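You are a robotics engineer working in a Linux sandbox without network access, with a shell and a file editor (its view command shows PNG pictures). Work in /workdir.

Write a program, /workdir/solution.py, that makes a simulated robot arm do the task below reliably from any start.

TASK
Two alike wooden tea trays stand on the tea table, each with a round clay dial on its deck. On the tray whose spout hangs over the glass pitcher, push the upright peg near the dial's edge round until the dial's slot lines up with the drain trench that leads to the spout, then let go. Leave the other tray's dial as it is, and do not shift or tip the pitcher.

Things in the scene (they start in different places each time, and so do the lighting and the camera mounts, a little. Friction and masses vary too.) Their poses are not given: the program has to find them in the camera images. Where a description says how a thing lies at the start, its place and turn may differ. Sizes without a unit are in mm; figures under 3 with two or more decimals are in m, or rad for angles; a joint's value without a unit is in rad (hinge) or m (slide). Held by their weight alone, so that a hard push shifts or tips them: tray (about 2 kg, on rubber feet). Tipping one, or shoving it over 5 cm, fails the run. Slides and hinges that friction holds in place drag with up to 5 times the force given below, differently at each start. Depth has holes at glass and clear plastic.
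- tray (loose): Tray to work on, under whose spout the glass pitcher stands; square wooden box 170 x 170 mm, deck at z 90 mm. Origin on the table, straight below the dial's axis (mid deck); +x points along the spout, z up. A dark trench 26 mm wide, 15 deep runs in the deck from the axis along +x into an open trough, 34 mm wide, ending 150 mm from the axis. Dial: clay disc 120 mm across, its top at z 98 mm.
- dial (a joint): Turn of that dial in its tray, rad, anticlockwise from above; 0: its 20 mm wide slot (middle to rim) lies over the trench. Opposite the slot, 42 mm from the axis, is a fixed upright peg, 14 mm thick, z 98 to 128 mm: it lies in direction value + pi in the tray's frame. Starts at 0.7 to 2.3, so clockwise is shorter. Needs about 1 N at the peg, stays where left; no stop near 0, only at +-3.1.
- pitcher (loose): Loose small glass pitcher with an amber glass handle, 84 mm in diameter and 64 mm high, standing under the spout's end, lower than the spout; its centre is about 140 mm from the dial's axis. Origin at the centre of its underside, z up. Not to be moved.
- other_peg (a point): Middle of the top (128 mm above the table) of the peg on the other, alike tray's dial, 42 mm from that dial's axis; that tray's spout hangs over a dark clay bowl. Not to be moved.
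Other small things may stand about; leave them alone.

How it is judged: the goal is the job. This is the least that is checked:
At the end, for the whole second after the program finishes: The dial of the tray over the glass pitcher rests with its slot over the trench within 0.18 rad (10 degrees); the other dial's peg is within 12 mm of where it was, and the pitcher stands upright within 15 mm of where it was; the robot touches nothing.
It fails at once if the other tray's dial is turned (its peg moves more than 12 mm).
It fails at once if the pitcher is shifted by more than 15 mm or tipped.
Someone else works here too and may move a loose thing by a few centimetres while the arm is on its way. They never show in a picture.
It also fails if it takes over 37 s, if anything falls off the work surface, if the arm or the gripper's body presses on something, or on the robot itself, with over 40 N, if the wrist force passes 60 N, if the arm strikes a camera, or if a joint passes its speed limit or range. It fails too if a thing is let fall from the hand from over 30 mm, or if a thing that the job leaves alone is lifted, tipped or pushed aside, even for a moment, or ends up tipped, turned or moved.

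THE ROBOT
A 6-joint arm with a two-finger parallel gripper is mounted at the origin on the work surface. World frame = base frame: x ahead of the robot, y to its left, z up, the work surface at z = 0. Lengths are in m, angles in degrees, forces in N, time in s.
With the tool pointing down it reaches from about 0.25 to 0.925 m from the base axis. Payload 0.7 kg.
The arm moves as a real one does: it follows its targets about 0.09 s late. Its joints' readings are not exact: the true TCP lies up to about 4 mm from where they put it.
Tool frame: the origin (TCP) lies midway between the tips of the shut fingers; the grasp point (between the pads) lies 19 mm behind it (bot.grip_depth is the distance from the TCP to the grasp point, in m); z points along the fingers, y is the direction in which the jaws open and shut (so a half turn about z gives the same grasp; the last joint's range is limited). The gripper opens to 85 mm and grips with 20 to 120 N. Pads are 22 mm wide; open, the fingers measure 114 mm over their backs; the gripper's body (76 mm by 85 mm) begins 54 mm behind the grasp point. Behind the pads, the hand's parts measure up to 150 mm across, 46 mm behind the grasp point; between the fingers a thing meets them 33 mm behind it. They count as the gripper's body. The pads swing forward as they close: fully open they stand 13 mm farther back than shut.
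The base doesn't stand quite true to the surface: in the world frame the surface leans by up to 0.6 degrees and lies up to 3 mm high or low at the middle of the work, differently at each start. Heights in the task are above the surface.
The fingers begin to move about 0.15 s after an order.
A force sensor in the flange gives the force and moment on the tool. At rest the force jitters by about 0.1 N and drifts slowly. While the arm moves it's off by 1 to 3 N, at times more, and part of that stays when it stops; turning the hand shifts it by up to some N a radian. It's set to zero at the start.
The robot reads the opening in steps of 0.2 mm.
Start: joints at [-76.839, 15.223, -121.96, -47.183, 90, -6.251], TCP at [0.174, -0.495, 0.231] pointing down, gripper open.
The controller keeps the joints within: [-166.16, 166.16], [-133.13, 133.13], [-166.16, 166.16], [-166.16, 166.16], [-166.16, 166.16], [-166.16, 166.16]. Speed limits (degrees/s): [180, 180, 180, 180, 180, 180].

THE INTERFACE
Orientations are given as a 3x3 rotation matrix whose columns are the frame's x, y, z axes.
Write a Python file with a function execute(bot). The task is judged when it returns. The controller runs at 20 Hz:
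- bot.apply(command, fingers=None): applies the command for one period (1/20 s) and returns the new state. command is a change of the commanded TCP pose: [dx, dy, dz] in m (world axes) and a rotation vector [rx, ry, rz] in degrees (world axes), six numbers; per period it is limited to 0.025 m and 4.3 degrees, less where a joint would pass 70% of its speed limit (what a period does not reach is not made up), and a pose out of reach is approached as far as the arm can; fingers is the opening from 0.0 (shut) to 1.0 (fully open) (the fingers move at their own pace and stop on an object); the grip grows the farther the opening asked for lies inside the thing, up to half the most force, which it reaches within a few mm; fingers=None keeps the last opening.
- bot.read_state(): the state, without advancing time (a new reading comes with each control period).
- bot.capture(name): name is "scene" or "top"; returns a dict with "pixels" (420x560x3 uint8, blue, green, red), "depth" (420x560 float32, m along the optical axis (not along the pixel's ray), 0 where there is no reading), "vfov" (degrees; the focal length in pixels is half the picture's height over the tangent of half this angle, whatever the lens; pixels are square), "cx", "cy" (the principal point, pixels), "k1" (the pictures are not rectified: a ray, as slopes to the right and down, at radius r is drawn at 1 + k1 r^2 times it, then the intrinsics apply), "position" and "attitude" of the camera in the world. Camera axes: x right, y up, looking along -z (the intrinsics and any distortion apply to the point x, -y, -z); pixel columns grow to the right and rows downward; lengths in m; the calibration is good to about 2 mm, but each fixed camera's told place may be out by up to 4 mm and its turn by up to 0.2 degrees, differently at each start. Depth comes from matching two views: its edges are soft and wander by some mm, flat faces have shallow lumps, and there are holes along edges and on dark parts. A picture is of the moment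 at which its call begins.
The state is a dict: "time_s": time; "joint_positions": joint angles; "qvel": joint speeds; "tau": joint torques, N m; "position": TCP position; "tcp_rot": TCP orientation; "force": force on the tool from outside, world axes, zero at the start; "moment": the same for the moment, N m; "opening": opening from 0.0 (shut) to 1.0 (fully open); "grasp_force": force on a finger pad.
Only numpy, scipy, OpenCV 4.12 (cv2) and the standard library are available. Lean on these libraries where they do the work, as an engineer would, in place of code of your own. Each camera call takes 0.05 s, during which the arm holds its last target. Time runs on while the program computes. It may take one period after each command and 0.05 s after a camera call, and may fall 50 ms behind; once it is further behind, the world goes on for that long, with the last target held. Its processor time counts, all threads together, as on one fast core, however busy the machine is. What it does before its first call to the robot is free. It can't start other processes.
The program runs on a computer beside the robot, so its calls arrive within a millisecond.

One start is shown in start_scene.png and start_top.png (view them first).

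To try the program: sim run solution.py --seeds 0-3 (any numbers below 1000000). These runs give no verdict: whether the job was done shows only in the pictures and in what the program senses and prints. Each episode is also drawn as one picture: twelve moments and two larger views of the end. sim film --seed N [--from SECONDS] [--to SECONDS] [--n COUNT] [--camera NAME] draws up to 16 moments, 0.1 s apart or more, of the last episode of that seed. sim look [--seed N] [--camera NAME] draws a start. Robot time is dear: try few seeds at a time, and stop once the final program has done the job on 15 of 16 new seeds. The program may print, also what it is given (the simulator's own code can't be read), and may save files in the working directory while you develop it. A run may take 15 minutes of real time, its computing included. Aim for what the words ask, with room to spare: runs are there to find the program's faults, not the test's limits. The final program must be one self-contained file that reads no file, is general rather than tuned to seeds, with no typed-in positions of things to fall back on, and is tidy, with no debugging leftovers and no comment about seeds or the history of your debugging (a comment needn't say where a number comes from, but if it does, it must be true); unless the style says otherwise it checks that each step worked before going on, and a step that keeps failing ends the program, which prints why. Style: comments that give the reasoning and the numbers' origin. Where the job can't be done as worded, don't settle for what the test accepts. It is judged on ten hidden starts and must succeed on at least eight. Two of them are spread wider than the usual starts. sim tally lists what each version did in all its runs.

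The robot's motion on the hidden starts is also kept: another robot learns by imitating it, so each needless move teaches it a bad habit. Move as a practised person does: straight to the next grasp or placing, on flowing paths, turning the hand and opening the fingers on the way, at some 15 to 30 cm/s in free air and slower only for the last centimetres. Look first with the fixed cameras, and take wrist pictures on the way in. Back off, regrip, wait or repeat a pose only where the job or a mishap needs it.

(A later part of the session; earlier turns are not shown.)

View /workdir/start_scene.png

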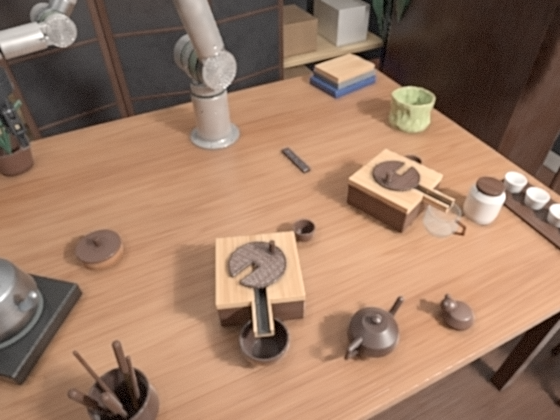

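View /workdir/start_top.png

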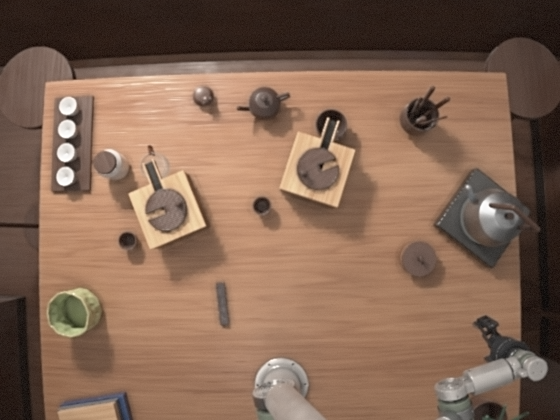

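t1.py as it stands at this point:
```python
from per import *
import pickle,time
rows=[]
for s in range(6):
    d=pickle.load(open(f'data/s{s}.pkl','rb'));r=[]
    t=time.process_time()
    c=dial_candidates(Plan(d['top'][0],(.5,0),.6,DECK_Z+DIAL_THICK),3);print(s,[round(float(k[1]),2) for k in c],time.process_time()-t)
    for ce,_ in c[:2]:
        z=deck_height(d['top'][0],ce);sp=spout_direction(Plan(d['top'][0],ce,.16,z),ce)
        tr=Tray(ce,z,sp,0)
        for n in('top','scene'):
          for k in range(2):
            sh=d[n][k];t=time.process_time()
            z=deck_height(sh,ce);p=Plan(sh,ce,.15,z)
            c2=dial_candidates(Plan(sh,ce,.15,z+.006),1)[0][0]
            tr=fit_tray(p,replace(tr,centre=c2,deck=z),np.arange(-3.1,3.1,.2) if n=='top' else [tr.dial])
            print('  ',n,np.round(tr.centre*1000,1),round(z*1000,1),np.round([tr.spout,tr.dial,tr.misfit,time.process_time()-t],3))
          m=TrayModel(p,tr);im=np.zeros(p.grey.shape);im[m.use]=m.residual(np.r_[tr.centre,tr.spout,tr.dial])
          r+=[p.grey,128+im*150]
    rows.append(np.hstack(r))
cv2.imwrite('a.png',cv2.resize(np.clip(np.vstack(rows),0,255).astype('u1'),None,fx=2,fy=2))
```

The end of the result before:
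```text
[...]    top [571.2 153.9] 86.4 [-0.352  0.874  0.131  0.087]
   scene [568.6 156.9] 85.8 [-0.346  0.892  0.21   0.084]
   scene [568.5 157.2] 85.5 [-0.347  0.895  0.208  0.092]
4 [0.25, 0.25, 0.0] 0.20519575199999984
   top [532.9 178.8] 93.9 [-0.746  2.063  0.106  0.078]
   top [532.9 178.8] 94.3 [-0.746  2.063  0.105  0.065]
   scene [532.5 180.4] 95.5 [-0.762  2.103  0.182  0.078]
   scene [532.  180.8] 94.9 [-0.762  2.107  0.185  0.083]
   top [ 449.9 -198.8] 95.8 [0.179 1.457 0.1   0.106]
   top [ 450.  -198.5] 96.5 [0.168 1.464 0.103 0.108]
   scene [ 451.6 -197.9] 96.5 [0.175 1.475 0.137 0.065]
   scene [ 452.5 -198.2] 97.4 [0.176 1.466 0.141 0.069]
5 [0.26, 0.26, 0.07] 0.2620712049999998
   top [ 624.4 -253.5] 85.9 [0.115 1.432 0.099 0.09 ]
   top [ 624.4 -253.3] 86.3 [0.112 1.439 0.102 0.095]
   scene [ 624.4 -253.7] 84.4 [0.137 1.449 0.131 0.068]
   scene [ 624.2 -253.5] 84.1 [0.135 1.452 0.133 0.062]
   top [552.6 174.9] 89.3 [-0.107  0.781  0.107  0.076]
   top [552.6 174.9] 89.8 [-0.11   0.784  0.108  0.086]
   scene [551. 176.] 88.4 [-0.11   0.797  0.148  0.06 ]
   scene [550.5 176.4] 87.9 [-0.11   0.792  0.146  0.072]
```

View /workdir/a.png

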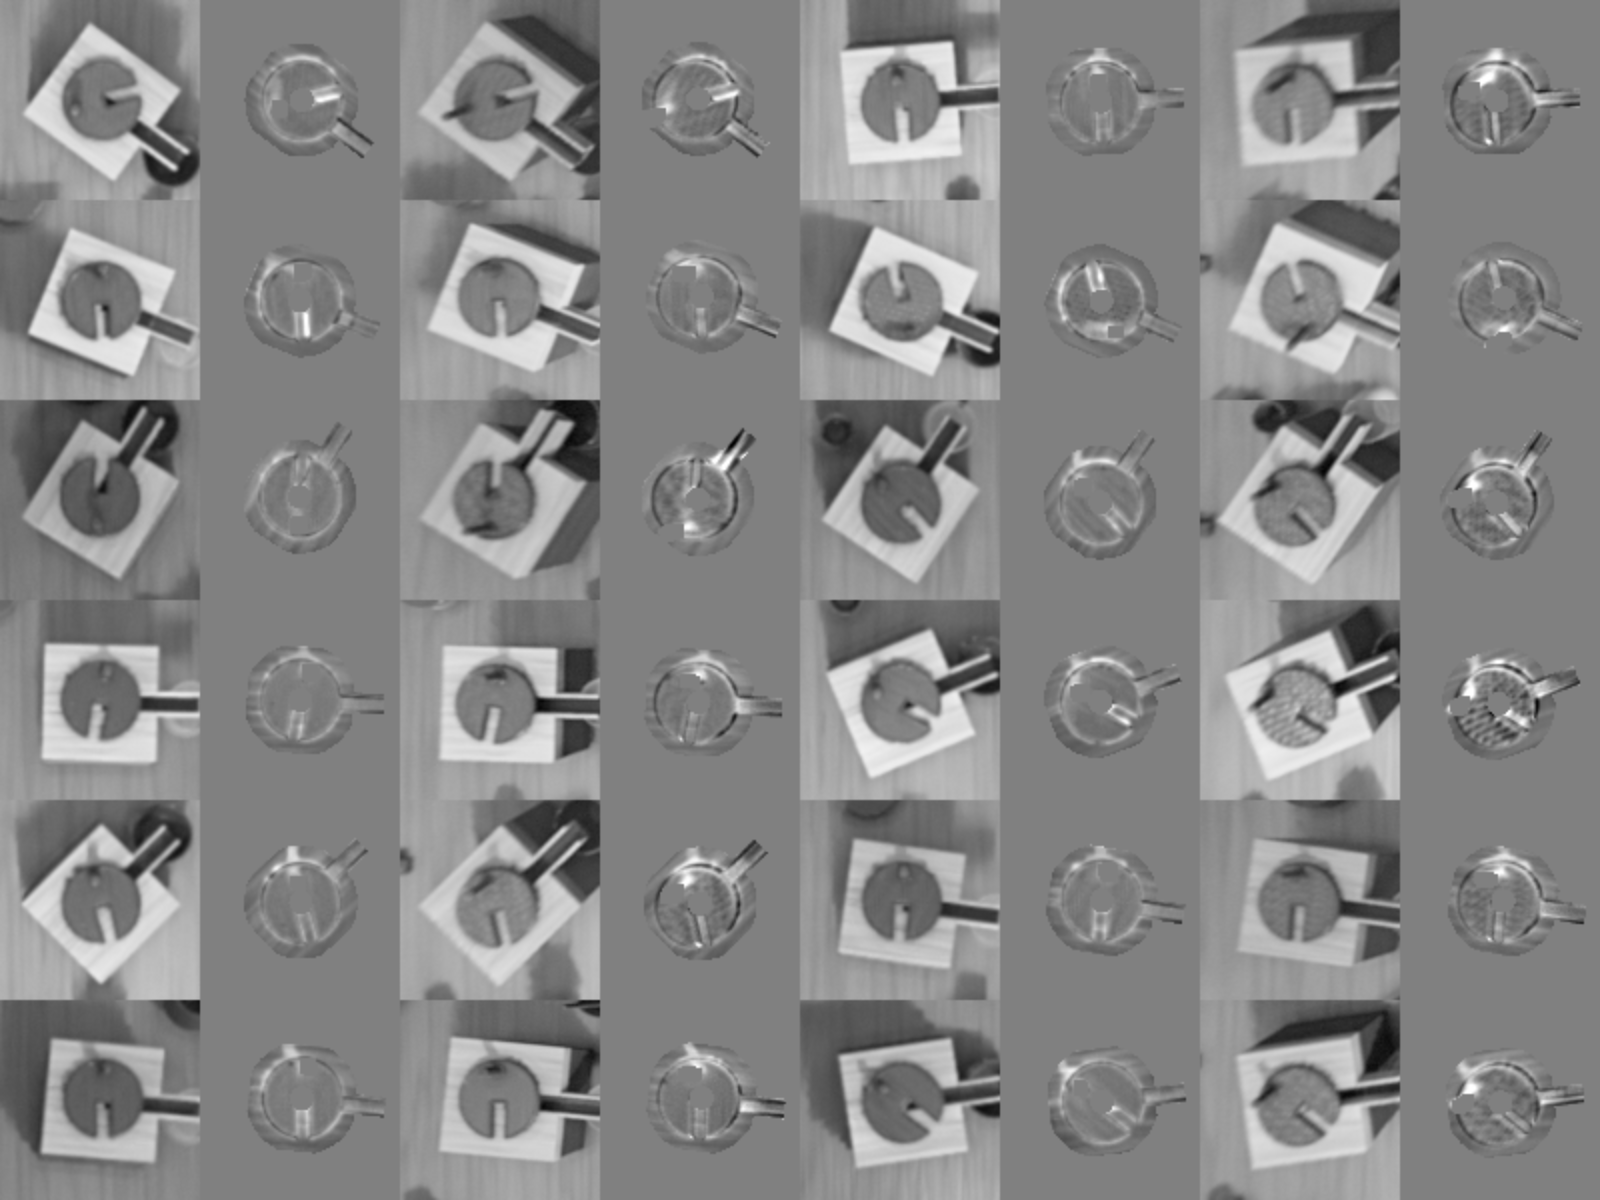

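```bash
cd /workdir; cat > solution.py <<'E'
"""Turn the dial of the tea tray over the glass pitcher until its slot lies over the trench.

The top camera finds both trays and tells glass from clay. The hand comes down with the
peg between its jaws, closes them to a loose fit and goes round the dial's axis, turning
with the dial, so that one pad always pushes squarely on the peg. The peg is never
clamped: it can slide along the pad, so an error in the axis puts no load on the tray.
The scene camera, which sees under the hand, watches for a moved tray and reads the slot.
"""
from dataclasses import dataclass, replace

import cv2
import numpy as np
from scipy.optimize import least_squares
from scipy.spatial.transform import Rotation

cv2.setNumThreads(1)  # all threads' time is charged, so more of them gain nothing

# Sizes from the task description (m).
DECK_Z = 0.090
DECK_HALF = 0.085
DIAL_RADIUS = 0.060
DIAL_THICK = 0.008
SLOT_HALF = 0.010
TRENCH_HALF = 0.013
TRENCH_DEEP = 0.015
TROUGH_HALF = 0.017
SPOUT_END = 0.150
PEG_ORBIT = 0.042
PEG_THICK = 0.014
PEG_HIGH = 0.030
VESSEL_AT = 0.140
VESSEL_RADIUS = 0.042
FULL_GAP = 0.085
PERIOD = 0.05

CELL = 0.003       # grid of the plan views: about one top-camera pixel on the deck
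EDGE_BLUR = 0.005  # an edge is smeared over about two pixels

PUSH_HEIGHT = 0.014            # fingertips over the dial: half way up the peg
HOVER_HEIGHT = PEG_HIGH + 0.030
OPEN_GAP = 0.050               # 18 mm of room on each side of the peg
PUSH_GAP = PEG_THICK + 0.003
TRAVEL_SPEED = 0.28
TURN_RATE = np.radians(80)
WRIST_RANGE = np.radians(160)
BASE_CLEARANCE = 0.31
BUMP_FORCE = 8.0
JAM_FORCE = 14.0


class Failure(Exception):
    """A step that cannot be done; the message says why."""


def wrap(angle):
    return (angle + np.pi) % (2 * np.pi) - np.pi


def unit(angle):
    return np.array([np.cos(angle), np.sin(angle)])


def local(points, centre, angle):
    """x and y of world points in a frame at `centre` that is turned by `angle`."""
    dx, dy = points[..., 0] - centre[0], points[..., 1] - centre[1]
    c, s = np.cos(angle), np.sin(angle)
    return c * dx + s * dy, c * dy - s * dx


@dataclass
class Tray:
    centre: np.ndarray  # the dial's axis, world x and y
    deck: float         # height of the deck
    spout: float        # world direction of the spout
    dial: float         # the dial's turn; 0 is the goal
    misfit: float = 0.0


class Plan:
    """A camera picture redrawn as a plan view of the level plane at height z."""

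    def __init__(self, shot, centre, half, z, cell=CELL):
        self.cell = cell
        steps = np.arange(-round(half / cell), round(half / cell) + 1) * cell
        self.xy = np.stack(np.meshgrid(centre[0] + steps, centre[1] + steps), -1)
        eye = shot["position"]
        ray = np.dstack([self.xy, np.full(self.xy.shape[:2], z)]) - eye
        cam = ray @ shot["attitude"]
        axial = -cam[..., 2]
        right, down = cam[..., 0] / axial, -cam[..., 1] / axial
        focal = shot["depth"].shape[0] / 2 / np.tan(np.radians(shot["vfov"]) / 2)
        scale = focal * (1 + shot["k1"] * (right ** 2 + down ** 2))
        u = (shot["cx"] + scale * right).astype(np.float32)
        v = (shot["cy"] + scale * down).astype(np.float32)
        colour = cv2.remap(shot["pixels"], u, v, cv2.INTER_LINEAR).astype(np.float32)
        self.grey = cv2.cvtColor(colour, cv2.COLOR_BGR2GRAY)
        # Wood is yellow and clay is not, even where the clay glints as bright as wood.
        self.yellow = (colour[..., 1] + colour[..., 2]) / 2 - colour[..., 0]
        depth = cv2.remap(shot["depth"], u, v, cv2.INTER_NEAREST)
        self.hole = depth == 0
        # Height over the plane of whatever each cell's ray really hit.
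        self.rise = np.where(self.hole, np.nan, eye[2] + ray[..., 2] * depth / axial - z)
        # A ray crosses the level h above the plane at xy + h * slant.
        self.slant = ray[..., :2] / ray[..., 2:]
        # Cells hidden by the hand or a peg, grown because depth edges are soft.
        tall = cv2.morphologyEx((self.rise > 0.022).astype(np.uint8), cv2.MORPH_OPEN, np.ones((2, 2)))
        self.clear = cv2.dilate(tall, np.ones((5, 5))) == 0


def find_dials(shot, around, half, deck, count):
    """Centres and scores of the best dark discs ringed by light wood at deck height."""
    cell = 2 * CELL
    plan = Plan(shot, around, half, deck + DIAL_THICK / 2, cell)
    steps = np.arange(-round(DECK_HALF / cell), round(DECK_HALF / cell) + 1) * cell
    radius = np.hypot(*np.meshgrid(steps, steps))
    disc = (radius < DIAL_RADIUS - CELL).astype(np.float32)
    ring = ((radius > DIAL_RADIUS + CELL) & (radius < DECK_HALF - CELL)).astype(np.float32)
    clear = plan.clear.astype(np.float32)

    def mean(values, kernel):
        total = cv2.filter2D(values * clear, -1, kernel, borderType=cv2.BORDER_CONSTANT)
        weight = cv2.filter2D(clear, -1, kernel, borderType=cv2.BORDER_CONSTANT)
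        return total / np.maximum(weight, 0.2 * kernel.sum())

    inner, outer = mean(plan.yellow, disc), mean(plan.yellow, ring)
    level = mean((np.abs(plan.rise) < 0.025).astype(np.float32), disc + ring)
    score = (outer - inner) / (np.abs(outer) + np.abs(inner) + 10) * np.clip(2 * level - 1, 0, 1)
    found = []
    for _ in range(count):
        row, col = np.unravel_index(score.argmax(), score.shape)
        found.append((plan.xy[row, col], score[row, col]))
        cv2.circle(score, (int(col), int(row)), int(1.5 * DECK_HALF / cell), 0, -1)
    return found


def deck_height(shot, centre):
    plan = Plan(shot, centre, DECK_HALF, DECK_Z)
    radius = np.linalg.norm(plan.xy - centre, axis=-1)
    rise = plan.rise - DIAL_THICK * (radius < DIAL_RADIUS)
    return DECK_Z + np.nanmedian(rise[plan.clear & (radius < DECK_HALF - 0.01)])


def rough_spout(shot, centre, deck):
    """The turn at which the outline of box and trough best covers what stands high."""
    plan = Plan(shot, centre, SPOUT_END, deck, 2 * CELL)
    high = np.where(plan.hole, 0, np.where(plan.rise > -0.035, 1, -1))

    def cover(angle):
        x, y = local(plan.xy, centre, angle)
        box = np.maximum(np.abs(x), np.abs(y)) < DECK_HALF
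        trough = (x > 0) & (x < SPOUT_END) & (np.abs(y) < TROUGH_HALF)
        return high[box | trough].sum()

    return max(np.radians(np.arange(-180, 180, 5)), key=cover)


def fine_spout(plan, guess, reach):
    """The turn near `guess` at which the box's four edges run straight along the grid."""
    size = len(plan.grey)
    offset = np.abs(np.arange(size) - size // 2) * plan.cell
    along, across = offset < DECK_HALF - 0.01, np.abs(offset - DECK_HALF) < 0.012
    slope = np.dstack([cv2.Sobel(plan.grey, -1, 1, 0) * plan.clear, cv2.Sobel(plan.grey, -1, 0, 1) * plan.clear])

    def sharpness(angle):
        turn = cv2.getRotationMatrix2D((size // 2, size // 2), np.degrees(angle), 1)
        turned = cv2.warpAffine(slope, turn, (size, size))
        ends = turned[along].sum(0)[across] @ unit(angle)
        sides = turned[:, along].sum(1)[across] @ unit(angle + np.pi / 2)
        return ends @ ends + sides @ sides

    guess = max(guess + np.arange(-reach, reach, 0.04), key=sharpness)
    return max(guess + np.arange(-0.03, 0.031, 0.006), key=sharpness)


class DialModel:
    """Predicts the plan view of a deck from the dial's centre and turn."""

    def __init__(self, plan, centre, spout):
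        radius = np.linalg.norm(plan.xy - centre, axis=-1)
        self.use = use = plan.clear & (radius > 0.018) & (radius < DECK_HALF - 0.008)
        self.spout = spout
        self.xy = plan.xy[use]
        self.dial_top = self.xy + DIAL_THICK * plan.slant[use]
        self.trench_floor = self.xy - TRENCH_DEEP * plan.slant[use]
        seen = np.column_stack([plan.grey[use], plan.yellow[use]])
        dark, light = np.percentile(seen, [30, 85], axis=0)
        self.seen = seen / np.maximum(light - dark, 0.3 * light + 1)
        dark, light = np.percentile(self.seen, [30, 85], axis=0)
        self.usual = np.array([dark, 0.7 * dark, light, 0.85 * light, 0.6 * light, 0.4 * dark])

    def residual(self, pose):
        centre, slot = pose[:2], self.spout + pose[2]

        def soft(inside):
            t = np.clip(inside / (1.5 * EDGE_BLUR) + 0.5, 0, 1)
            return t * t * (3 - 2 * t)

        def dial(points):
            x, y = local(points, centre, slot)
            disc = soft(DIAL_RADIUS - np.sqrt(x * x + y * y))
            return disc, disc * soft(np.maximum(np.abs(y) - SLOT_HALF, -x))

        def trench(points):
            x, y = local(points, centre, self.spout)
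            return soft(np.minimum(TRENCH_HALF - np.abs(y), x))

        _, top = dial(self.dial_top)
        disc, foot = dial(self.xy)
        body = np.maximum(top, foot)
        mouth = trench(self.xy)
        floor = np.minimum(mouth, trench(self.trench_floor))
        wood = (1 - body) * (1 - mouth)
        shares = np.column_stack([top, body - top, wood * (1 - disc), wood * disc,
                                  (1 - body) * (mouth - floor), (1 - body) * floor])
        pull = 10
        shades = np.linalg.solve(shares.T @ shares + pull * np.eye(6), shares.T @ self.seen + pull * self.usual)
        return (shares @ shades - self.seen).ravel()


def measure(shot, centre, deck, spout, dial_trials, spout_reach=0.2):
    plan = Plan(shot, centre, 1.5 * DECK_HALF, deck)
    spout = fine_spout(plan, spout, spout_reach)
    model = DialModel(plan, centre, spout)
    start = min((np.r_[centre, dial] for dial in dial_trials), key=lambda pose: np.square(model.residual(pose)).sum())
    fit = least_squares(model.residual, start, method="lm", x_scale=[0.001, 0.001, 0.02], ftol=1e-3, max_nfev=30)
    return Tray(fit.x[:2], deck, spout, wrap(fit.x[2]), np.abs(fit.fun).mean())


def glass_score(shot, tray):
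    """How much the vessel under the spout looks like glass: no depth, and not dark."""
    centre = tray.centre + VESSEL_AT * unit(tray.spout)
    plan = Plan(shot, centre, 0.08, tray.deck - 0.04)
    x, y = local(plan.xy, centre, tray.spout)
    radius = np.hypot(x, y)
    beside = (np.abs(y) > TROUGH_HALF + 0.005) | (x > SPOUT_END - VESSEL_AT + 0.005)
    vessel = beside & (radius < VESSEL_RADIUS - 0.004)
    table = (radius > VESSEL_RADIUS + 0.015) & (x > -0.02)
    return plan.hole[vessel].mean() + min(1, np.median(plan.grey[vessel]) / np.median(plan.grey[table]))
E
cat > t1.py <<'E'
from solution import *
import pickle,time
rows=[]
for s in range(6):
    d=pickle.load(open(f'data/s{s}.pkl','rb'));r=[]
    t=time.process_time()
    c=find_dials(d['top'][0],(.5,0),.6,DECK_Z,3);print(s,[round(float(k[1]),2) for k in c],time.process_time()-t)
    for ce,_ in c[:2]:
        z=deck_height(d['top'][0],ce);sp=rough_spout(d['top'][0],ce,z)
        for n in('top','scene'):
          for k in range(2):
            sh=d[n][k];t=time.process_time()
            z=deck_height(sh,ce)
            c2=find_dials(sh,ce,.15,z,1)[0][0]
            tr=measure(sh,c2,z,sp,np.arange(-3.1,3.1,.2) if n=='top' else [tr.dial])
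            print('  ',n,np.round(tr.centre*1000,1),round(z*1000,1),np.round([tr.spout,tr.dial,tr.misfit,time.process_time()-t,glass_score(sh,tr)],3))
          p=Plan(sh,tr.centre,.13,z);m=DialModel(p,tr.centre,tr.spout);im=np.zeros(p.grey.shape+(2,));im[m.use]=m.residual(np.r_[tr.centre,tr.dial]).reshape(-1,2)
          r+=[np.vstack([p.grey,p.yellow*3]),np.vstack([128+im[...,0]*150,128+im[...,1]*150])]
    rows.append(np.hstack(r))
cv2.imwrite('a.png',cv2.resize(np.clip(np.vstack(rows),0,255).astype('u1'),None,fx=1.7,fy=1.7))
E
OMP_NUM_THREADS=1 python3 t1.py
```

View /workdir/a.png

```text
0 [0.27, 0.2, 0.0] 0.07841656500000005
   top [512.9 -87.6] 97.2 [ 0.633 -0.923  0.101  0.075  0.309]
   top [512.9 -87.7] 97.0 [ 0.633 -0.924  0.1    0.071  0.283]
   scene [507.3 -89.4] 96.4 [ 0.639 -0.937  0.113  0.047  0.415]
   scene [507.8 -89.6] 96.9 [ 0.639 -0.94   0.112  0.055  0.432]
   top [362.  232.2] 100.0 [-0.081  1.583  0.108  0.07   1.878]
   top [362.  232.1] 100.0 [-0.081  1.583  0.108  0.073  1.875]
   scene [355.6 231.8] 100.5 [-0.087  1.574  0.157  0.058  1.82 ]
   scene [355.2 232.6] 99.9 [-0.087  1.587  0.16   0.047  1.833]
1 [0.28, 0.28, 0.0] 0.06574746600000014
   top [540.1 174.3] 93.1 [ 0.418 -2.254  0.114  0.067  0.406]
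   top [540.1 174.3] 93.1 [ 0.418 -2.254  0.114  0.067  0.286]
   scene [545.1 169.3] 86.8 [ 0.414 -2.243  0.109  0.063  0.395]
   scene [544.4 170. ] 86.1 [ 0.418 -2.247  0.107  0.068  0.424]
   top [ 534.3 -207.2] 93.4 [0.384 1.146 0.101 0.06  1.875]
   top [ 534.3 -207.3] 93.0 [0.384 1.145 0.101 0.058 1.86 ]
   scene [ 537.  -213.3] 84.5 [0.384 1.114 0.095 0.03  1.848]
   scene [ 537.5 -213.3] 85.0 [0.384 1.115 0.095 0.033 1.852]
2 [0.35, 0.32, 0.0] 0.05880484099999972
   top [ 357.4 -242.9] 84.6 [-1.013 -0.484  0.094  0.054  0.484]
   top [ 357.5 -242.8] 84.8 [-1.013 -0.483  0.093  0.055  0.373]
   scene [ 354.9 -239.7] 87.4 [-1.013 -0.486  0.121  0.042  0.387]
   scene [ 354.6 -239.7] 87.1 [-1.013 -0.488  0.121  0.037  0.41 ]
   top [535.4  83. ] 87.9 [-0.982  1.824  0.105  0.047  1.903]
   top [535.5  83.1] 87.7 [-0.982  1.823  0.105  0.04   1.901]
   scene [530.3  84.1] 91.3 [-0.972  1.819  0.133  0.029  1.93 ]
   scene [530.5  83.9] 91.3 [-0.972  1.822  0.132  0.042  1.93 ]
3 [0.28, 0.28, 0.0] 0.044084078000000027
   top [ 550.1 -230.7] 86.4 [0.    1.76  0.096 0.051 1.946]
   top [ 550.  -230.6] 87.1 [0.    1.759 0.096 0.057 1.95 ]
   scene [ 548.4 -227. ] 84.3 [0.    1.782 0.133 0.039 1.953]
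   scene [ 548.2 -227. ] 84.0 [0.    1.782 0.133 0.042 1.957]
   top [571.7 154.4] 86.5 [-0.395  0.908  0.128  0.053  0.652]
   top [571.7 154.4] 86.1 [-0.395  0.909  0.126  0.052  0.594]
   scene [568.9 158. ] 85.8 [-0.401  0.929  0.166  0.045  0.388]
   scene [568.9 158.2] 85.5 [-0.401  0.933  0.163  0.044  0.38 ]
4 [0.3, 0.26, 0.0] 0.05826180800000014
   top [ 450.1 -197.6] 95.6 [0.141 1.495 0.098 0.049 1.961]
   top [ 450.1 -197.5] 96.3 [0.141 1.494 0.098 0.051 1.957]
   scene [ 451.5 -197.1] 96.0 [0.129 1.522 0.137 0.037 1.894]
   scene [ 452.5 -197.3] 97.1 [0.129 1.521 0.136 0.035 1.898]
   top [533.5 179.1] 93.9 [-0.785  2.113  0.108  0.053  0.401]
   top [533.1 178.8] 94.1 [-0.785  2.108  0.102  0.054  0.36 ]
   scene [532.8 181.1] 95.3 [-0.779  2.129  0.144  0.047  0.41 ]
   scene [532.4 181.4] 94.7 [-0.779  2.129  0.145  0.044  0.413]
5 [0.31, 0.3, 0.0] 0.056503105
   top [552.6 175.5] 89.3 [-0.153  0.814  0.105  0.052  0.555]
   top [552.6 175.5] 89.8 [-0.153  0.815  0.104  0.054  0.535]
   scene [551.3 176.5] 88.3 [-0.147  0.826  0.136  0.054  0.431]
   scene [550.8 176.9] 87.9 [-0.147  0.824  0.134  0.052  0.343]
   top [ 624.4 -252.4] 85.9 [0.087 1.474 0.099 0.062 1.863]
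   top [ 624.3 -252.3] 86.3 [0.087 1.475 0.101 0.052 1.835]
   scene [ 624.6 -252.8] 84.3 [0.093 1.496 0.114 0.031 1.887]
   scene [ 624.4 -252.8] 83.9 [0.093 1.497 0.115 0.03  1.887]
```

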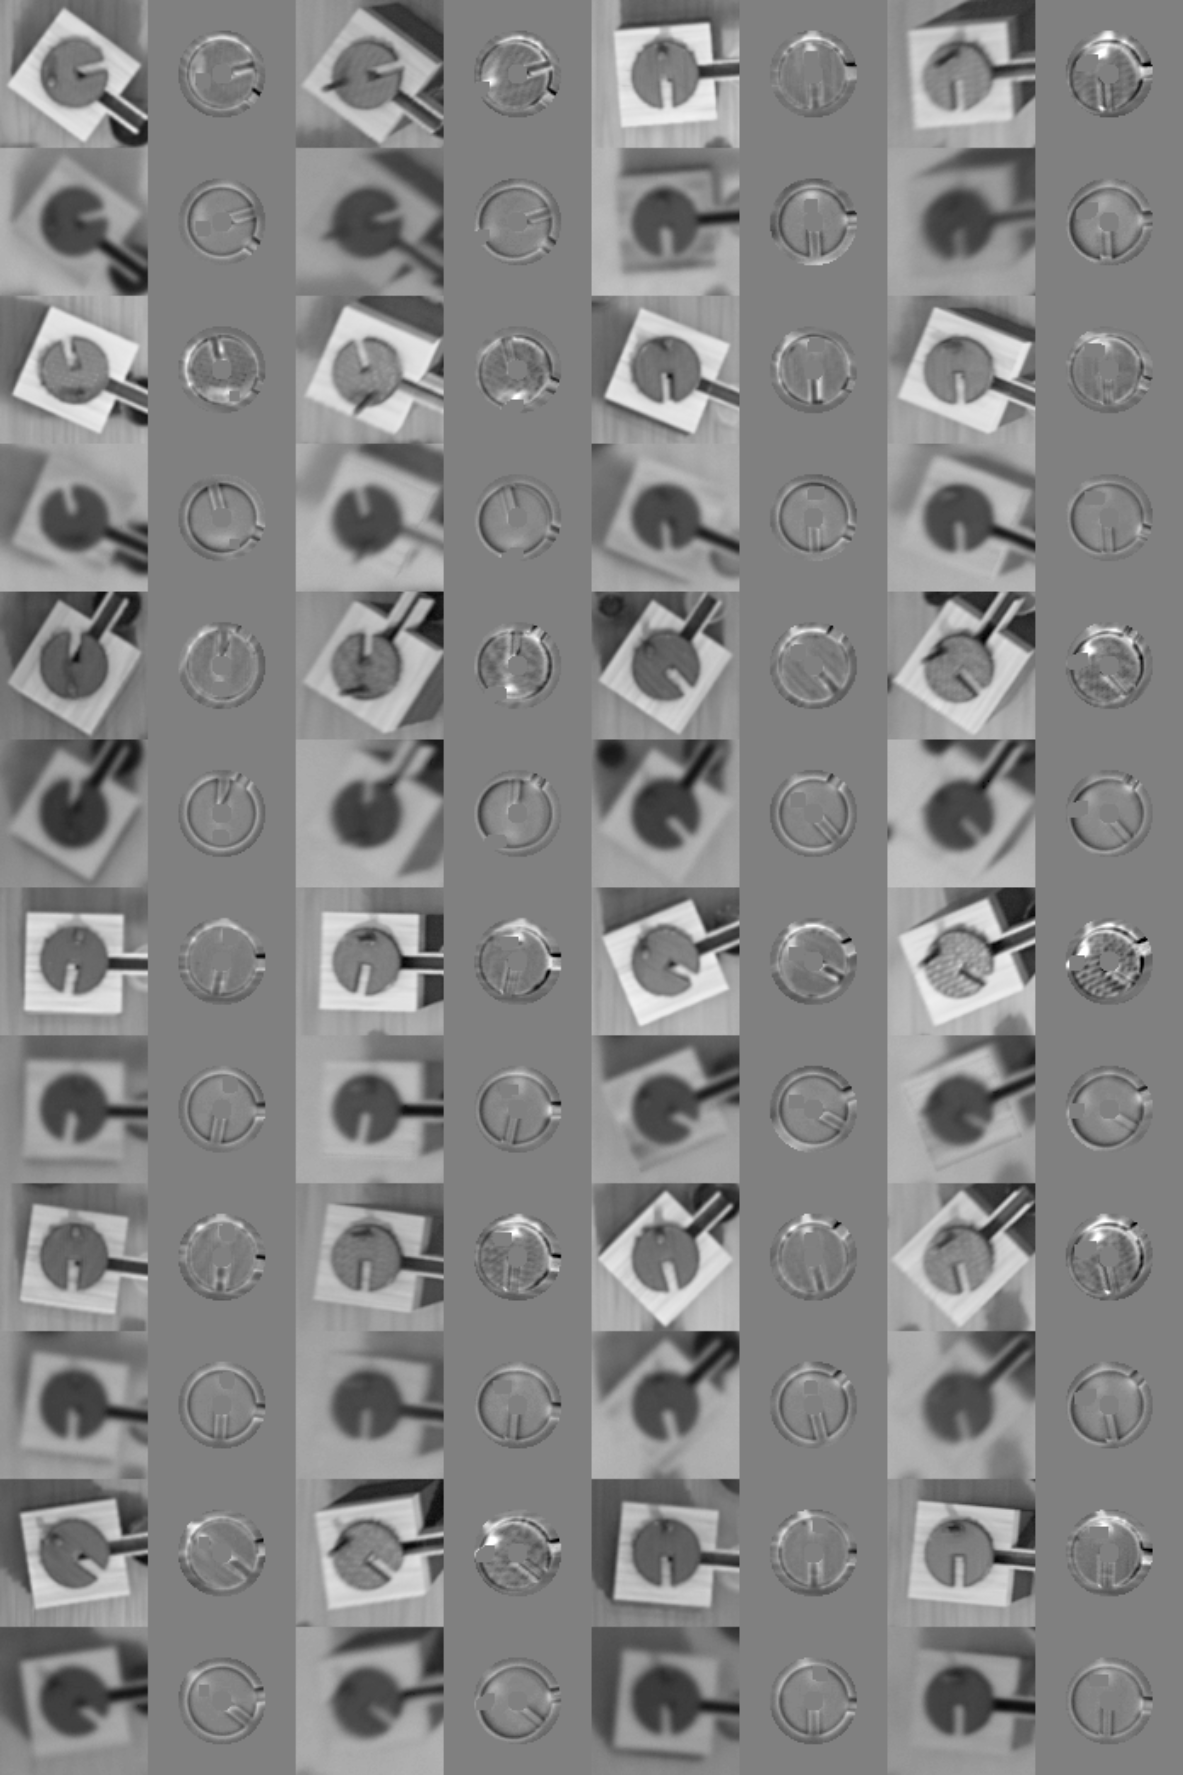

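```bash
cd /workdir; python3 - <<'E'
s=open('solution.py').read()
s=s.replace("from scipy.spatial.transform import Rotation\n","")
s=s.replace("from scipy.optimize","from scipy.interpolate import CubicHermiteSpline\nfrom scipy.optimize")
s=s.replace("inner, outer = mean(plan.yellow, disc), mean(plan.yellow, ring)","woody = plan.grey + 2 * plan.yellow\n    inner, outer = mean(woody, disc), mean(woody, ring)")
s+='''

ALL_TURNS = np.arange(-3.1, 3.1, 0.2)


class Eyes:
    def __init__(self, bot):
        self.bot = bot
        self.scene_deck = None
        self.scene_offset = None

    def survey(self):
        top, scene = self.bot.capture("top"), self.bot.capture("scene")
        trays = []
        for centre, score in find_dials(top, top["position"][:2], 0.65, DECK_Z, 2):
            if score > 0.1:
                deck = deck_height(top, centre)
                trays.append(Tray(centre, deck, rough_spout(top, centre, deck), 0.0))
        if not trays:
            raise Failure("no tea tray in sight")
        rough = max(trays, key=lambda tray: glass_score(top, tray))
        if glass_score(top, rough) < 1.1:
            raise Failure("no tray has the glass pitcher under its spout")
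        above = measure(top, rough.centre, rough.deck, rough.spout, ALL_TURNS, 0.15)
        self.scene_deck = deck_height(scene, above.centre)
        aslant = measure(scene, above.centre, self.scene_deck, above.spout, [above.dial], 0.05)
        centre = (above.centre + aslant.centre) / 2
        self.scene_offset = centre - aslant.centre
        print("survey", above, aslant)
        return replace(above, centre=centre, deck=(above.deck + aslant.deck) / 2)

    def relocate(self, tray, dial_trials):
        shot = self.bot.capture("scene")
        (centre, score), = find_dials(shot, tray.centre - self.scene_offset, 0.16, self.scene_deck, 1)
        seen = measure(shot, centre, self.scene_deck, tray.spout, dial_trials, 0.45)
        print("relocate", self.bot.read_state()["time_s"], score, seen)
        return replace(seen, centre=seen.centre + self.scene_offset, deck=tray.deck)

    def read_dial(self, tray, expected):
        shot = self.bot.capture("scene")
        seen = measure(shot, tray.centre - self.scene_offset, self.scene_deck, tray.spout,
                       expected + np.arange(-0.45, 0.46, 0.15), 0.05)
        print("dial", self.bot.read_state()["time_s"], expected, seen)
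        return seen.dial


def ease(duration, ramp):
    """Progress from 0 to 1, a value per period: steady speed between two smooth ramps."""
    count = max(2, int(np.ceil(duration / PERIOD)))
    t = (np.arange(count) + 0.5) / count
    speed = np.sin(np.pi / 2 * np.minimum(1, np.minimum(t, 1 - t) / ramp)) ** 2
    return np.cumsum(speed) / speed.sum()


def glide(start, end, duration, start_rate=0.0, end_rate=0.0):
    count = max(2, int(np.ceil(duration / PERIOD)))
    curve = CubicHermiteSpline([0, count * PERIOD], [start, end], [start_rate, end_rate])
    return curve(np.arange(1, count + 1) * PERIOD)


class Hand:
    def __init__(self, bot):
        self.bot = bot
        state = bot.read_state()
        x_axis = state["tcp_rot"][:, 0]
        self.pose = np.r_[state["position"], np.arctan2(x_axis[1], x_axis[0])]
        self.wrist_zero = np.radians(state["joint_positions"][5]) + self.pose[3] - np.arctan2(self.pose[1], self.pose[0])
        self.grip_turn = 0.0

    def step(self, pose, gap=None):
        change = pose - self.pose
        self.pose = np.array(pose)
        return self.bot.apply([*change[:3], 0, 0, np.degrees(change[3])], None if gap is None else gap / FULL_GAP)

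    def free_pose(self, tray, dial, height):
        xy = tray.centre - PEG_ORBIT * unit(tray.spout + dial)
        return np.r_[xy, tray.deck + DIAL_THICK + height, tray.spout + dial + self.grip_turn]

    def peg_pose(self, tray, dial, height):
        pose = self.free_pose(tray, dial, height)
        middle = self.wrist_zero + np.arctan2(pose[1], pose[0])
        pose[3] = np.clip(pose[3], middle - WRIST_RANGE, middle + WRIST_RANGE)
        return pose

    def choose_grip(self, tray):
        def cost(turn):
            self.grip_turn = turn
            skew = max(abs(self.free_pose(tray, dial, 0)[3] - self.peg_pose(tray, dial, 0)[3]) for dial in (tray.dial, 0))
            return 15 * skew + abs(self.peg_pose(tray, tray.dial, 0)[3] - self.pose[3])

        self.grip_turn = min(np.pi * np.arange(-2, 3), key=cost)

    def dial_by_feel(self, tray):
        x, y = local(self.bot.read_state()["position"], tray.centre, tray.spout)
        return np.arctan2(-y, -x)


def travel(hand, goal):
    start = hand.pose
    change = goal - start
    length = np.linalg.norm(change[:2])
    duration = max(0.5, length / TRAVEL_SPEED / 0.75, abs(change[3]) / TURN_RATE / 0.85)
    share = ease(duration, 0.25)
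    xy = start[:2] + np.outer(share, change[:2])
    radius = np.linalg.norm(xy, axis=1)
    nearest = radius.argmin()
    if length > 0.1 and 0.1 < share[nearest] < 0.9:
        xy += np.outer(4 * share * (1 - share), xy[nearest] / radius[nearest]) * max(0, BASE_CLEARANCE - radius[nearest])
    sink = np.clip(-2 * change[2] / 0.5, 0, 0.08)
    z = glide(start[2], goal[2], duration, 0, -sink)
    yaw = start[3] + change[3] * ease(duration, 0.15)
    for pose in np.column_stack([xy, z, yaw]):
        hand.step(pose, OPEN_GAP)
    return sink


def approach(hand, eyes, tray):
    for _ in range(4):
        sink = travel(hand, hand.peg_pose(tray, tray.dial, HOVER_HEIGHT))
        tray = eyes.relocate(tray, [tray.dial])
        if np.linalg.norm((hand.peg_pose(tray, tray.dial, HOVER_HEIGHT) - hand.pose)[:2]) < 0.006:
            return tray, sink
    raise Failure("the tray does not stay in one place")


def lower(hand, tray, sink):
    goal = hand.peg_pose(tray, tray.dial, PUSH_HEIGHT)
    rest = hand.bot.read_state()["force"]
    for pose in glide(hand.pose, goal, 0.75, np.array([0, 0, -sink, 0]), np.zeros(4)):
        state = hand.step(pose, PUSH_GAP if pose[2] < goal[2] + 0.006 else OPEN_GAP)
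        if np.linalg.norm(state["force"] - rest) > BUMP_FORCE:
            return False
    return True


def sweep(hand, tray, dials, rest):
    for dial in dials:
        state = hand.step(hand.peg_pose(tray, dial, PUSH_HEIGHT))
        if np.linalg.norm(state["force"] - rest) > JAM_FORCE:
            return False
    return True


def push(hand, eyes, tray):
    rest = hand.bot.read_state()["force"]
    dials = tray.dial * (1 - ease(abs(tray.dial) / TURN_RATE / 0.7 + 0.3, 0.3))
    cut = max(2, np.argmax(np.abs(dials) < 0.3))
    if not sweep(hand, tray, dials[:cut + 1], rest):
        return False
    felt = hand.dial_by_feel(tray)
    goal = felt - eyes.read_dial(tray, felt)
    rate = (dials[cut] - dials[cut - 1]) / PERIOD
    if not sweep(hand, tray, glide(dials[cut], goal, max(0.4, 2 * abs((goal - dials[cut]) / rate)), rate), rest):
        return False
    sweep(hand, tray, [goal] * 2, rest)
    eyes.read_dial(tray, 0)
    return True


def let_go(hand, tray):
    start = hand.pose
    rise = tray.deck + DIAL_THICK + HOVER_HEIGHT + 0.01 - start[2]
    for share in ease(0.7, 0.5):
        hand.step(start + [0, 0, rise * share, 0], OPEN_GAP)


def execute(bot):
    eyes, hand = Eyes(bot), Hand(bot)
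    tray = eyes.survey()
    hand.choose_grip(tray)
    tray, sink = approach(hand, eyes, tray)
    print(lower(hand, tray, sink) and push(hand, eyes, tray))
    let_go(hand, tray)
    eyes.read_dial(tray, 0)
'''
open('solution.py','w').write(s)
E
cat > mkdev.sh <<'E'
# dev.py = solution.py + a recorder ($1: extra scene picture every N steps, 0 none)
cat solution.py > dev.py
cat >> dev.py <<X

import pickle as _p, os as _o
np.set_printoptions(precision=4,suppress=True,legacy='1.25')
class _Rec:
    def __init__(s,b): s.b=b;s.log=[];s.shots=[];s.grip_depth=b.grip_depth
    def read_state(s): return s.b.read_state()
    def apply(s,c,f=None):
        st=s.b.apply(c,f);s.log.append((list(c),f,st))
        if $1 and len(s.log)%max($1,1)==0: s.capture('scene')
        return st
    def capture(s,n):
        st=s.b.read_state();c=s.b.capture(n);s.shots.append((n,st,c));return c
_ex=execute
def execute(bot):
    r=_Rec(bot)
    try: _ex(r)
    finally:
        print('end',bot.read_state()['time_s'])
        r.capture('scene');r.capture('top')
        n='data/r%d.pkl'%(r.shots[0][2]['position'][0]*1e7);print(n)
        _p.dump((r.log,r.shots),open(n,'wb'))
X
E
sh mkdev.sh 6; sim run dev.py --seeds 0-3
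```

```text
seed 0: ran (9.9 s)
  peaks (forces smoothed over 0.04 s; joint_speed as a share of its limit): {'wrist_N': 6.21, 'joint_speed': 0.4}
  printed:
    survey Tray(centre=array([0.362 , 0.2321]), deck=0.09998213606873385, spout=-0.08326646259971644, dial=1.5839607037734895, misfit=0.11161218244163458) Tray(centre=array([0.3557, 0.2322]), deck=0.1002325657512918, spout=-0.08726646259971645, dial=1.5831582655153476, misfit=0.15775523466231248)
    relocate 4.1 0.21131441 Tray(centre=array([0.3553, 0.2323]), deck=0.1002325657512918, spout=-0.08726646259971668, dial=1.580161092599976, misfit=0.1597974768046349)
    dial 6.65 0.42468002105918656 Tray(centre=array([0.3539, 0.2321]), deck=0.1002325657512918, spout=-0.08526646259971671, dial=0.518321777564493, misfit=0.18898114894221715)
    dial 7.65 0 Tray(centre=array([0.355 , 0.2317]), deck=0.1002325657512918, spout=-0.08526646259971671, dial=-0.014020365795289536, misfit=0.16539036447593755)
    True
    dial 8.5 0 Tray(centre=array([0.3553, 0.2321]), deck=0.1002325657512918, spout=-0.08526646259971671, dial=-0.02187221035810838, misfit=0.13995432329691493)
    end 8.5
    data/r4582075.pkl
seed 1: ran (7.65 s)
  peaks (forces smoothed over 0.04 s; joint_speed as a share of its limit): {'wrist_N': 6.03, 'joint_speed': 0.35}
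  printed:
    survey Tray(centre=array([ 0.5344, -0.2073]), deck=0.0933204296783876, spout=0.38706585039886593, dial=1.1457497296440282, misfit=0.10274621903911688) Tray(centre=array([ 0.538 , -0.2135]), deck=0.0856512617997659, spout=0.3830658503988659, dial=1.1155873874426208, misfit=0.09327800768277016)
    relocate 2.6 0.256833 Tray(centre=array([ 0.5378, -0.2137]), deck=0.0856512617997659, spout=0.3830658503988657, dial=1.1118626945973569, misfit=0.0996338889100752)
    dial 4.65 0.3435930853099521 Tray(centre=array([ 0.5373, -0.2139]), deck=0.0856512617997659, spout=0.3850658503988657, dial=0.32111942819599726, misfit=0.08776856290319952)
    dial 5.35 0 Tray(centre=array([ 0.537 , -0.2137]), deck=0.0856512617997659, spout=0.3850658503988657, dial=0.031134775404476844, misfit=0.08668370730509571)
    True
    dial 6.25 0 Tray(centre=array([ 0.5374, -0.2138]), deck=0.0856512617997659, spout=0.3850658503988657, dial=0.025002414116952032, misfit=0.08786516065398586)
    end 6.25
    data/r4533883.pkl
seed 2: ran (9.62 s, 0.07 s of it while the program computed)
  peaks (forces smoothed over 0.04 s; joint_speed as a share of its limit): {'wrist_N': 8.07, 'joint_speed': 0.4}
  printed:
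    survey Tray(centre=array([0.5354, 0.0831]), deck=0.0878914891899587, spout=-0.9779310885968813, dial=1.8204621269716776, misfit=0.10350482896076359) Tray(centre=array([0.5308, 0.0837]), deck=0.09164230079432811, spout=-0.9699310885968813, dial=1.8183542078318382, misfit=0.13566279136895323)
    relocate 3.775 0.25591674 Tray(centre=array([0.5307, 0.0839]), deck=0.09164230079432811, spout=-0.9759310885968815, dial=1.8144613364205764, misfit=0.13797550287656946)
    dial 6.625 0.41366126246069085 Tray(centre=array([0.5319, 0.0832]), deck=0.09164230079432811, spout=-0.9739310885968815, dial=0.42209239244927543, misfit=0.16931466355187194)
    dial 7.375 0 Tray(centre=array([0.5335, 0.0821]), deck=0.09164230079432811, spout=-0.9739310885968815, dial=0.09211024858877659, misfit=0.17654363230513884)
    True
    dial 8.225 0 Tray(centre=array([0.5322, 0.0837]), deck=0.09164230079432811, spout=-0.9739310885968815, dial=0.07882696288420643, misfit=0.14982663260873544)
    end 8.225
    data/r4504186.pkl
seed 3: ran (8.87 s, 0.07 s of it while the program computed)
  peaks (forces smoothed over 0.04 s; joint_speed as a share of its limit): {'wrist_N': 7.74, 'joint_speed': 0.38}
  printed:
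    survey Tray(centre=array([ 0.5501, -0.2311]), deck=0.0864021031754747, spout=-0.0007335374002835071, dial=1.762357640415411, misfit=0.0926350427447594) Tray(centre=array([ 0.5478, -0.2272]), deck=0.08355477077627105, spout=0.005266462599716491, dial=1.774816086314443, misfit=0.12890971640105525)
    relocate 2.7167 0.25460404 Tray(centre=array([ 0.5473, -0.2274]), deck=0.08355477077627105, spout=-0.0007335374002837569, dial=1.768232775611005, misfit=0.1359047435858199)
    dial 5.5167 0.3464580438828348 Tray(centre=array([ 0.5466, -0.2278]), deck=0.08355477077627105, spout=-0.0007335374002837569, dial=0.5104164462793137, misfit=0.12753574340861365)
    dial 6.6167 0 Tray(centre=array([ 0.5471, -0.2273]), deck=0.08355477077627105, spout=-0.0007335374002837569, dial=0.06233265681424793, misfit=0.12411385274635457)
    True
    dial 7.4667 0 Tray(centre=array([ 0.5484, -0.2274]), deck=0.08355477077627105, spout=0.0052664625997162415, dial=0.06117663364417947, misfit=0.10596280050029123)
    end 7.4667
    data/r4533827.pkl
seed 0 drawn, picture: /workdir/pics/film_10_0.png
seed 1 drawn, picture: /workdir/pics/film_10_1.png
seed 2 drawn, picture: /workdir/pics/film_10_2.png
seed 3 drawn, picture: /workdir/pics/film_10_3.png
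4 run
```

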